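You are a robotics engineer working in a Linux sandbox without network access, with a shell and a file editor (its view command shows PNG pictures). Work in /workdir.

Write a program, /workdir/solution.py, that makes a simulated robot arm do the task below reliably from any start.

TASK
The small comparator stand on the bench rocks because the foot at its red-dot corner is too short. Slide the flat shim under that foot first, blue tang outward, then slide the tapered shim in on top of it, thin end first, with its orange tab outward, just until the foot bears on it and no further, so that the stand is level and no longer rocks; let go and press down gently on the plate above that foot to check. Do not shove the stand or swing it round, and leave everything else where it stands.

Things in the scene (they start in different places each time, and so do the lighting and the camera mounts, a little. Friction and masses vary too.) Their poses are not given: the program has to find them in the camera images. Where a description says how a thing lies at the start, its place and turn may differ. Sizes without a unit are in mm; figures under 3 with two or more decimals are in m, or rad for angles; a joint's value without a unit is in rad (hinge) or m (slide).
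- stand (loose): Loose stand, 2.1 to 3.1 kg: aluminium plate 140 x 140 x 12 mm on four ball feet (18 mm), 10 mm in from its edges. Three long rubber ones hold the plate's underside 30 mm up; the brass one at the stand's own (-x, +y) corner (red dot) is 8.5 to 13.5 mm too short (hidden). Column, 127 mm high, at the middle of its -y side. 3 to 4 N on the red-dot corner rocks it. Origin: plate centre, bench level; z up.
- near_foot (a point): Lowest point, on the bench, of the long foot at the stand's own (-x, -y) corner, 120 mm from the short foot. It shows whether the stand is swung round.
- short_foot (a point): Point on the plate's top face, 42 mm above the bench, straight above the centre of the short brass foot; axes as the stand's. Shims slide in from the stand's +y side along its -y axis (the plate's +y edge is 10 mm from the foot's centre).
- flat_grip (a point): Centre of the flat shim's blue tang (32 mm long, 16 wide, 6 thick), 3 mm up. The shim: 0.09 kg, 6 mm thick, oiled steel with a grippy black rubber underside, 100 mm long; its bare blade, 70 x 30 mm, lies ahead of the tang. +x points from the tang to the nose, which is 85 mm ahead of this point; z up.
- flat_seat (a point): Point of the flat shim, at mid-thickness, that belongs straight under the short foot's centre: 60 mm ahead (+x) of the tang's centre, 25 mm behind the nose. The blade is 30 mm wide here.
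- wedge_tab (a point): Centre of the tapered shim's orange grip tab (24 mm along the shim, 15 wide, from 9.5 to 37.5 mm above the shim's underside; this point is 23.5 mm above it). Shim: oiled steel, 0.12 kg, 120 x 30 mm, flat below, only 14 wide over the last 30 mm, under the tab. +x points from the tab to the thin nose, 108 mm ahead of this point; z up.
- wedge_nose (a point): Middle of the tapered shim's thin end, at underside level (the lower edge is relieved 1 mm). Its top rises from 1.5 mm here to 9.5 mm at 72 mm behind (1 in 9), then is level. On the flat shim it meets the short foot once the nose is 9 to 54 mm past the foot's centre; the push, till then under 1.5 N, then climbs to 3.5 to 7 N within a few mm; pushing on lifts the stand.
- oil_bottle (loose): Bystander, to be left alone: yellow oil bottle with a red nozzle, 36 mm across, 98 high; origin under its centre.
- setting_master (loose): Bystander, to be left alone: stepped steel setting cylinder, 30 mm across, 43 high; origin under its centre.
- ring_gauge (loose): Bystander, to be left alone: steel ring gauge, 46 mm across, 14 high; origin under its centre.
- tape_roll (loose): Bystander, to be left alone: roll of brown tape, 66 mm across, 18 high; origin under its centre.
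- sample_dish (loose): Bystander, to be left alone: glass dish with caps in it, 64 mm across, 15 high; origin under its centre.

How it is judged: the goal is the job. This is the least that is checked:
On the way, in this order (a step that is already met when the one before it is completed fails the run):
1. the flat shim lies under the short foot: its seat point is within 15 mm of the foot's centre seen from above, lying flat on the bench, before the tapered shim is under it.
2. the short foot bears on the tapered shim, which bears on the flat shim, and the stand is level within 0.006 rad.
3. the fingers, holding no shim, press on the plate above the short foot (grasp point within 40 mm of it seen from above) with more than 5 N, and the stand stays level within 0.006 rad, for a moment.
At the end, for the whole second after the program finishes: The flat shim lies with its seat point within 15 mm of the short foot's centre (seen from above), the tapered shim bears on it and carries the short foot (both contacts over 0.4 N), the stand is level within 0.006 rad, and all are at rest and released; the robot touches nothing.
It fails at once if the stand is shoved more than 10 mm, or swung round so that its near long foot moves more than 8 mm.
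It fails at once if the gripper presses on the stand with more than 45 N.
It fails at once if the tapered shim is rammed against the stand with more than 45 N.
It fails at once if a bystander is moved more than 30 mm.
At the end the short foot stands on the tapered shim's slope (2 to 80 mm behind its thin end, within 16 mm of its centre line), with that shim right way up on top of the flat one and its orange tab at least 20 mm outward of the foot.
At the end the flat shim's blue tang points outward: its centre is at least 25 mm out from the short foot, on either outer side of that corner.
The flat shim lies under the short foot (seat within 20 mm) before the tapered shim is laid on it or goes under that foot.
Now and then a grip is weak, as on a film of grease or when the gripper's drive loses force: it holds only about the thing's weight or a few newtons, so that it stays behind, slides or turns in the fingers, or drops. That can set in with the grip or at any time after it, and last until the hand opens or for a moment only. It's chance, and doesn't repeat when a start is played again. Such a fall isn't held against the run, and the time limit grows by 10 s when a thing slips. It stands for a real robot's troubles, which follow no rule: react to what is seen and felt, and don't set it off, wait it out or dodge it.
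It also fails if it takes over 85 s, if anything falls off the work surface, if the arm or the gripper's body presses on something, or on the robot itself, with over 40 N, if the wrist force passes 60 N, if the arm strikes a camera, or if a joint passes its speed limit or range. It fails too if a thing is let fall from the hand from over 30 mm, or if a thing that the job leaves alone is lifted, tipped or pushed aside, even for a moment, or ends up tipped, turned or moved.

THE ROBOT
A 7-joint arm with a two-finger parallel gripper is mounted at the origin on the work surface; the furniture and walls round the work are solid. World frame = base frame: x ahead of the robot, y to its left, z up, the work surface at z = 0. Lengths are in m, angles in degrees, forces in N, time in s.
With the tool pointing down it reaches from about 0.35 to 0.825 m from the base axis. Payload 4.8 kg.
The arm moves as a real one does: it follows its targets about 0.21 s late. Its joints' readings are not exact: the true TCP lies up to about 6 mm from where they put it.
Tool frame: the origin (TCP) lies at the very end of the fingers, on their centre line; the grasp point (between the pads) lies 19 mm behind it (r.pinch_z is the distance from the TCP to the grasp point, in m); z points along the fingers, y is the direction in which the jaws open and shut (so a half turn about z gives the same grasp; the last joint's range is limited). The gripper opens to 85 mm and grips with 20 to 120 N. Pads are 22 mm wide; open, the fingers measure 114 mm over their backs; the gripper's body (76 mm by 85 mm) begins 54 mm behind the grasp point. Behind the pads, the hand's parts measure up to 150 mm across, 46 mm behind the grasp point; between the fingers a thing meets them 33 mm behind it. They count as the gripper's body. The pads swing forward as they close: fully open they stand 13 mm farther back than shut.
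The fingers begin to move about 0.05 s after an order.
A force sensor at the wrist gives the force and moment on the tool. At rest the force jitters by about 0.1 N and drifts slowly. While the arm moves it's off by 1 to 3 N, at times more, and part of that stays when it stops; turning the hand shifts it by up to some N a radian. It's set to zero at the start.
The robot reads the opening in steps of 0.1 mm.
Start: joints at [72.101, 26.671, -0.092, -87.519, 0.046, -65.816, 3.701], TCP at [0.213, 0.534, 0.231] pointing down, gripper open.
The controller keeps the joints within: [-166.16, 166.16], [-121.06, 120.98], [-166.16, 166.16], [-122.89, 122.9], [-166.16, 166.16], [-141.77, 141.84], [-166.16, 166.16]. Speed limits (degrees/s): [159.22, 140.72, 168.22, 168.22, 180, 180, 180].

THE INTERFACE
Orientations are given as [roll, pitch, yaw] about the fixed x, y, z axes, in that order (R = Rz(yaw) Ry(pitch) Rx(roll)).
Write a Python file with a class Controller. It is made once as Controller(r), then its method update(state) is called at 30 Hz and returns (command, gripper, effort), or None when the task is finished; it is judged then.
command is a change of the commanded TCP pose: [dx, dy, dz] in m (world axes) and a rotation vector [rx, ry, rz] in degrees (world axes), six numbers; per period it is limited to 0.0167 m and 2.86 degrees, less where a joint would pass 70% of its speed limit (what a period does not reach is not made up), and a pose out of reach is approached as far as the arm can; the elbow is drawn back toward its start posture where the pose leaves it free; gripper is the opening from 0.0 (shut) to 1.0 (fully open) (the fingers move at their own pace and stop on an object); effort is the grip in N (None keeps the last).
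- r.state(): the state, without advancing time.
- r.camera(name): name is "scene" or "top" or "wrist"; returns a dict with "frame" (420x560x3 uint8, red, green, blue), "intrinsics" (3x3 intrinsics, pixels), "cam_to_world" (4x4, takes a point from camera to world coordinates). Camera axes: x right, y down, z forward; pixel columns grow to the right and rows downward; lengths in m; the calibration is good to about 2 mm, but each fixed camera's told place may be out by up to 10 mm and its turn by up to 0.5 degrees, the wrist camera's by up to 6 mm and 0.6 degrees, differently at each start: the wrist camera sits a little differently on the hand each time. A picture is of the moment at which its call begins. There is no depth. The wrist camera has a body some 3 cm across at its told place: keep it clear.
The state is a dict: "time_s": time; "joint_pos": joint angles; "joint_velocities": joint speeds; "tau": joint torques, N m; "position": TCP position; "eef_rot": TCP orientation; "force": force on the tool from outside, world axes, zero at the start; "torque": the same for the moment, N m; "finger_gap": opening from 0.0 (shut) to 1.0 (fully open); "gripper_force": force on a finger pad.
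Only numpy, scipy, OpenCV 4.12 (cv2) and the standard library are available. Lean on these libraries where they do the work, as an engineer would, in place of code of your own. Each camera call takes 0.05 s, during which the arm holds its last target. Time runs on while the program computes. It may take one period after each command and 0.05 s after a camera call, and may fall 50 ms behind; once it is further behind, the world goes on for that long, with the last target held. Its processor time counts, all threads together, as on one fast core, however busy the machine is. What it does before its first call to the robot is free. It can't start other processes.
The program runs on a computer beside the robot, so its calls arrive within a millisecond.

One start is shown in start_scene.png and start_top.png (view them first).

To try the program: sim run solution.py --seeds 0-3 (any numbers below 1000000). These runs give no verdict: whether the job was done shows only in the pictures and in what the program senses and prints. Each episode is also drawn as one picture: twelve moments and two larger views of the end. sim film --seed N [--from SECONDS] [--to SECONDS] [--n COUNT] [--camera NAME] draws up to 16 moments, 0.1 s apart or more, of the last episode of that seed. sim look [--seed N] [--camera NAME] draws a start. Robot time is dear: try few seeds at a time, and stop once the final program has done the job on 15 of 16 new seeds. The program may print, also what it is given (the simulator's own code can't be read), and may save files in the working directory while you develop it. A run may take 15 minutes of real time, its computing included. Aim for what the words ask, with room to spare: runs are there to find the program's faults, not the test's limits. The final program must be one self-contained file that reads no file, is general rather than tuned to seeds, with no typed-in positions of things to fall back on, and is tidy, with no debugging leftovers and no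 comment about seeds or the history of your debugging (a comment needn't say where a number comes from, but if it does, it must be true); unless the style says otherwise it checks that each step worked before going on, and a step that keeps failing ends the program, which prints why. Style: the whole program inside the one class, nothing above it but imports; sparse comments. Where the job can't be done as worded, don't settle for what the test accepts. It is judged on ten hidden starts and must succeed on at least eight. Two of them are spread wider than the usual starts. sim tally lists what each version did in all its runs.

View /workdir/start_scene.png

View /workdir/start_top.png

```bash
cd /workdir; ls -la; sim --help; sim run --help; sim look --help; sim film --help; nproc; python3 -c "import matplotlib; print(matplotlib.__version__)"
```

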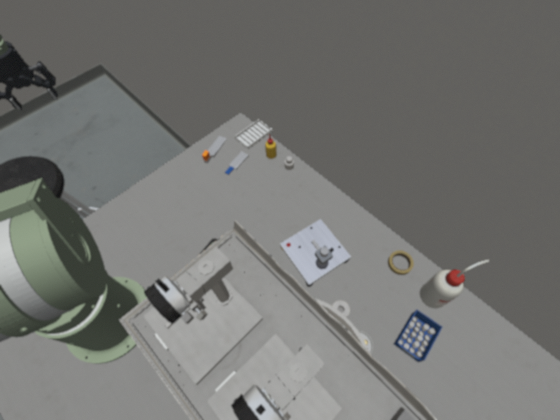

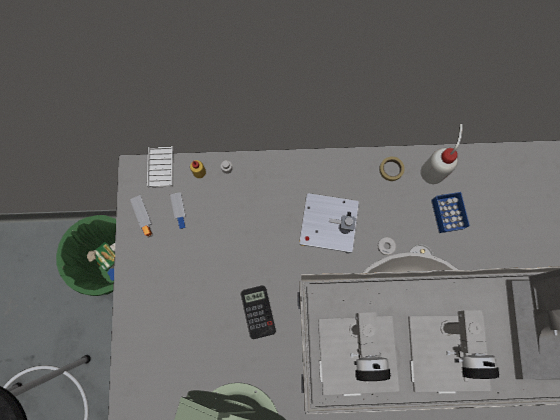

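```text
total 604
drwxr-xr-x  3 agent agent   4096 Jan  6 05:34 .
drwxr-xr-x 23 root  root    4096 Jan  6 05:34 ..
drwxr-xr-x  2 agent agent   4096 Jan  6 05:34 pics
-rw-r--r--  1 agent agent 268543 Jan  1  1970 start_scene.png
-rw-r--r--  1 agent agent 332857 Jan  1  1970 start_top.png
usage: sim [-h] {run,look,film,tally} ...

positional arguments:
  {run,look,film,tally}

options:
  -h, --help            show this help message and exit
usage: sim run [-h] [--seeds SEEDS] [--film] program

positional arguments:
  program

options:
  -h, --help     show this help message and exit
  --seeds SEEDS
  --film
usage: sim look [-h] [--seed SEED] [--camera CAMERA]

options:
  -h, --help       show this help message and exit
  --seed SEED
  --camera CAMERA
usage: sim film [-h] [--seed SEED] [--from START] [--to STOP] [--n N]
                [--camera CAMERA]

options:
  -h, --help       show this help message and exit
  --seed SEED
  --from START
  --to STOP
  --n N
  --camera CAMERA
4
Traceback (most recent call last):
  File "<string>", line 1, in <module>
    import matplotlib; print(matplotlib.__version__)
    ^^^^^^^^^^^^^^^^^
ModuleNotFoundError: No module named 'matplotlib'
```

```bash
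cd /workdir; for s in 0 1 2 3 4 5; do sim look --seed $s --camera top; done; sim look --seed 0 --camera wrist; sim look --seed 0; ls pics; python3 -c "import cv2,scipy,numpy;print(cv2.__version__,scipy.__version__,numpy.__version__)"
```

```text
picture: /workdir/pics/look_1.png
picture: /workdir/pics/look_2.png
picture: /workdir/pics/look_3.png
picture: /workdir/pics/look_4.png
picture: /workdir/pics/look_5.png
picture: /workdir/pics/look_6.png
picture: /workdir/pics/look_7.png
picture: /workdir/pics/look_8.png
look_1.png
look_2.png
look_3.png
look_4.png
look_5.png
look_6.png
look_7.png
look_8.png
4.12.0 1.16.1 2.3.5
```

```bash
cd /workdir; python3 -c "
import cv2,numpy as np
I=[cv2.imread(f'pics/look_{i}.png') for i in range(1,9)]
print([i.shape for i in I])
cv2.imwrite('m.png',np.vstack([np.hstack(I[:3]),np.hstack(I[3:6])]))
"
```

View /workdir/m.png

View /workdir/pics/look_7.png

```text
[(420, 560, 3), (420, 560, 3), (420, 560, 3), (420, 560, 3), (420, 560, 3), (420, 560, 3), (420, 560, 3), (420, 560, 3)]
```

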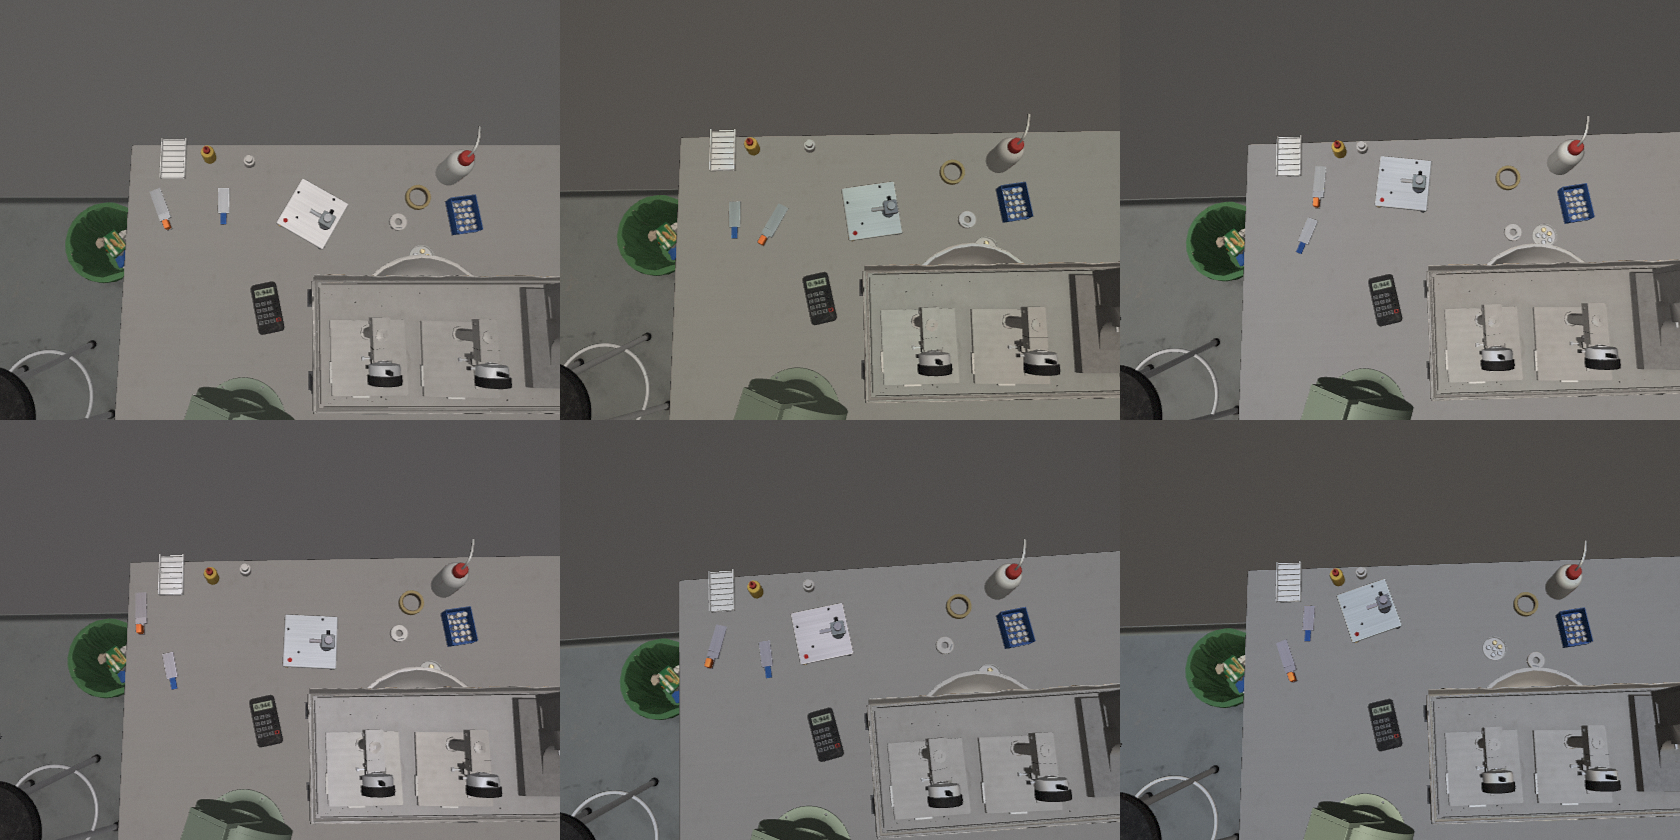

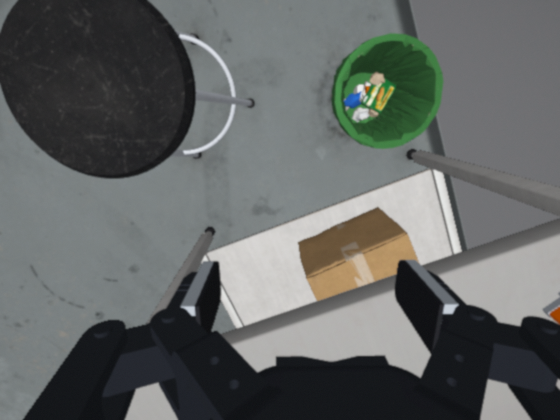

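```bash
cd /workdir; mkdir -p d; cat > probe.py <<'E'
import numpy as np, cv2, pickle
class Controller:
    def __init__(s,r):
        s.r=r
        np.set_printoptions(precision=4,suppress=True)
        print(r.state(), r.pinch_z, [a for a in dir(r) if a[0]!='_'])
        o={}
        for n in ('top','scene','wrist'):
            c=r.camera(n); o[n]=c; print(n,c['intrinsics'],c['cam_to_world'],list(c))
        o['state']=r.state()
        pickle.dump(o,open('d/p0.pkl','wb'))
    def update(s,st): return None
E
sim run probe.py --seeds 0
```

```text
seed 0: ran (1.45 s)
  peaks (forces smoothed over 0.04 s; joint_speed as a share of its limit): {'wrist_N': 0.05, 'joint_speed': 0.0}
  printed:
    {'time_s': 0.0, 'joint_pos': array([ 72.1009,  26.7127,  -0.0873, -87.5586,   0.0493, -65.8158,
             3.7015]), 'joint_velocities': array([-0.0726, -0.0377, -0.0646, -0.0011,  0.0392,  0.1159,  0.0156]), 'tau': array([ -0.0433, -97.3583,  -4.6194,  27.1437,  -1.2075,  -0.0366,
             0.0316]), 'position': array([0.2124, 0.5338, 0.2306]), 'eef_rot': array([-179.9999,    0.0873,   68.3034]), 'force': array([0., 0., 0.]), 'torque': array([-0.0022, -0.0014, -0.0034]), 'gripper_force': 0.0, 'finger_gap': 1.0002576112412178} 0.0187 ['PlanningError', 'camera', 'pinch_z', 'state']
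    top [[506.7535   0.     281.7805]
     [  0.     506.7535 206.6134]
     [  0.       0.       1.    ]] [[-0.0074 -0.9792  0.2026  0.2751]
     [-1.      0.0071 -0.0022 -0.096 ]
     [ 0.0007 -0.2026 -0.9793  1.346 ]
     [ 0.      0.      0.      1.    ]] ['frame', 'intrinsics', 'cam_to_world']
    scene [[342.6885   0.     284.4696]
     [  0.     342.6885 208.6702]
     [  0.       0.       1.    ]] [[ 0.7405 -0.5842  0.3321  0.1944]
     [-0.6717 -0.627   0.3946 -0.5029]
     [-0.0223 -0.5153 -0.8567  0.8717]
     [ 0.      0.      0.      1.    ]] ['frame', 'intrinsics', 'cam_to_world']
    wrist [[296.1632   0.     279.1552]
     [  0.     296.1632 202.1821]
     [  0.       0.       1.    ]] [[ 0.929  -0.3541 -0.1075  0.2288]
     [-0.3701 -0.8897 -0.2674  0.6064]
     [-0.001   0.2883 -0.9576  0.3732]
     [ 0.      0.      0.      1.    ]] ['frame', 'intrinsics', 'cam_to_world']
1 run
```

```bash
cd /workdir; rm pics/*; for s in $(seq 6 29); do sim look --seed $s --camera top; done | tail -2; python3 -c "
import cv2,numpy as np,glob
F=sorted(glob.glob('pics/look_*.png'),key=lambda f:int(f.split('_')[1][:-4]))
I=[cv2.resize(cv2.imread(f)[110:310,90:400],None,fx=1.5,fy=1.5,interpolation=cv2.INTER_CUBIC) for f in F]
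cv2.imwrite('m.png',np.vstack([np.hstack(I[i:i+4]) for i in range(0,24,4)]))
"
```

View /workdir/m.png

```text
picture: /workdir/pics/look_31.png
picture: /workdir/pics/look_32.png
```

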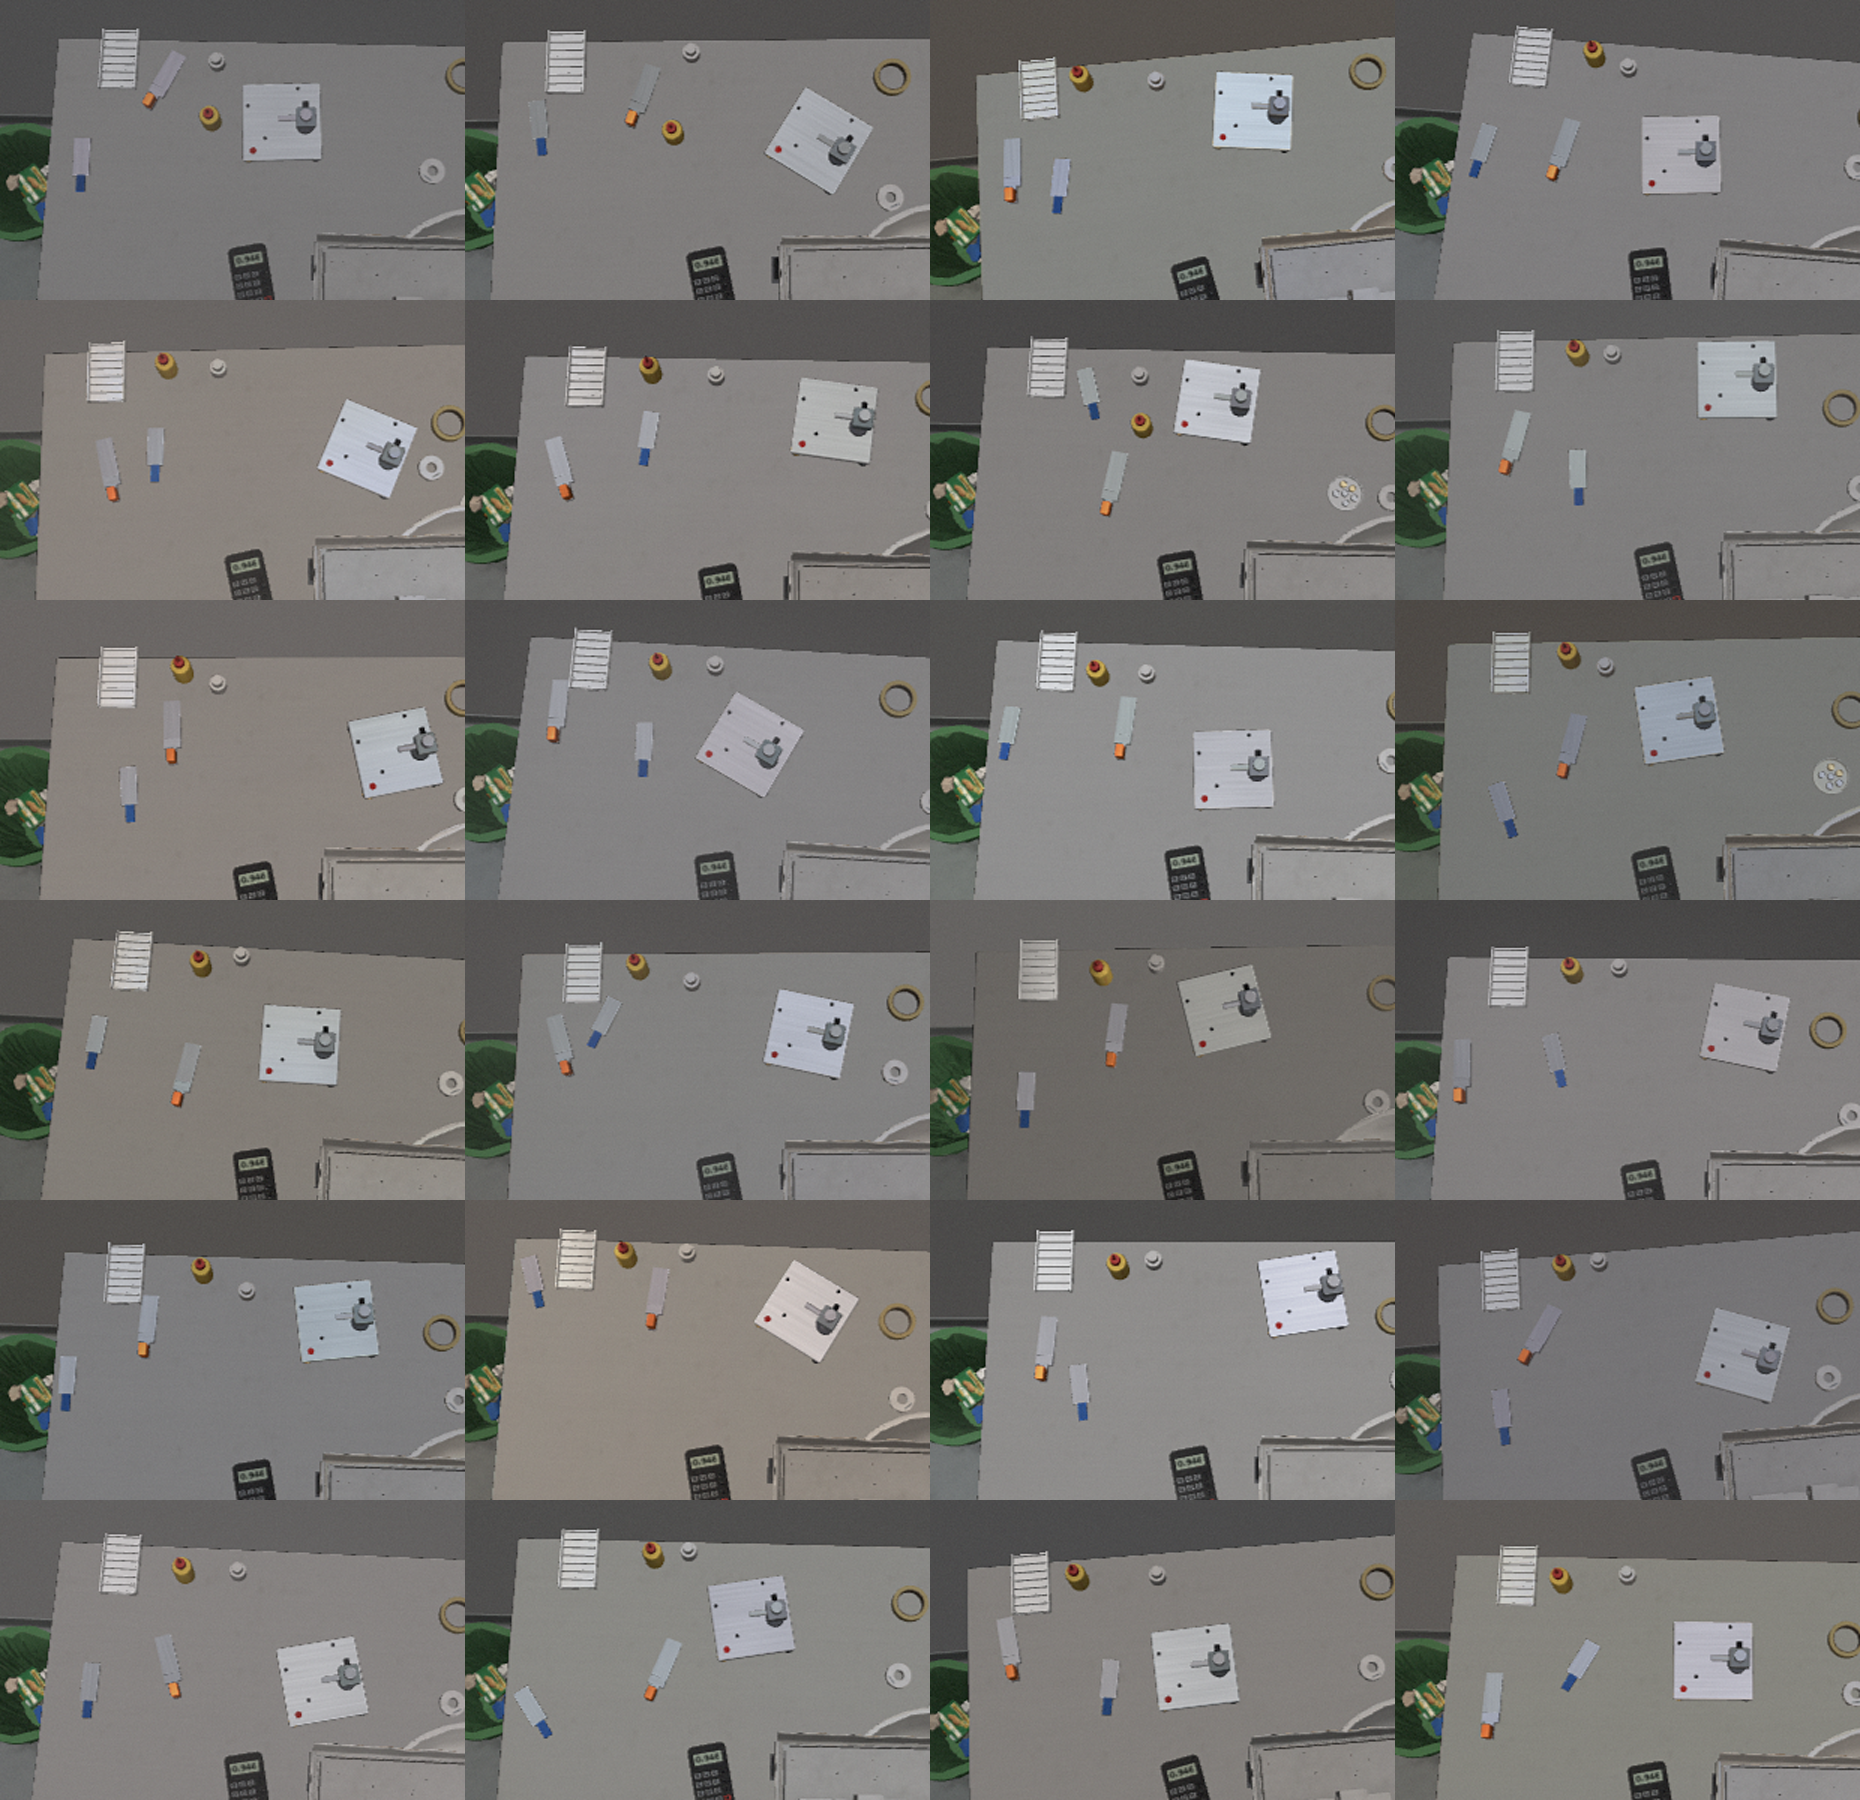

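```bash
cd /workdir; mkdir -p looks; time (for s in $(seq 30 125); do f=$(sim look --seed $s --camera top | awk '{print $2}'); mv $f looks/$s.png; done); python3 -c "
import cv2,numpy as np,glob
for k,b in enumerate((30,78)):
  I=[]
  for s in range(b,b+48):
    i=cv2.imread(f'looks/{s}.png')[115:315,100:410].copy(); cv2.putText(i,str(s),(5,15),0,.5,(0,255,255)); I.append(i)
  cv2.imwrite(f'm{k}.png',np.vstack([np.hstack(I[i:i+6]) for i in range(0,48,6)]))
"
```

View /workdir/m0.png

View /workdir/m1.png

```text

real	3m18.731s
user	0m3.103s
sys	0m0.988s
```

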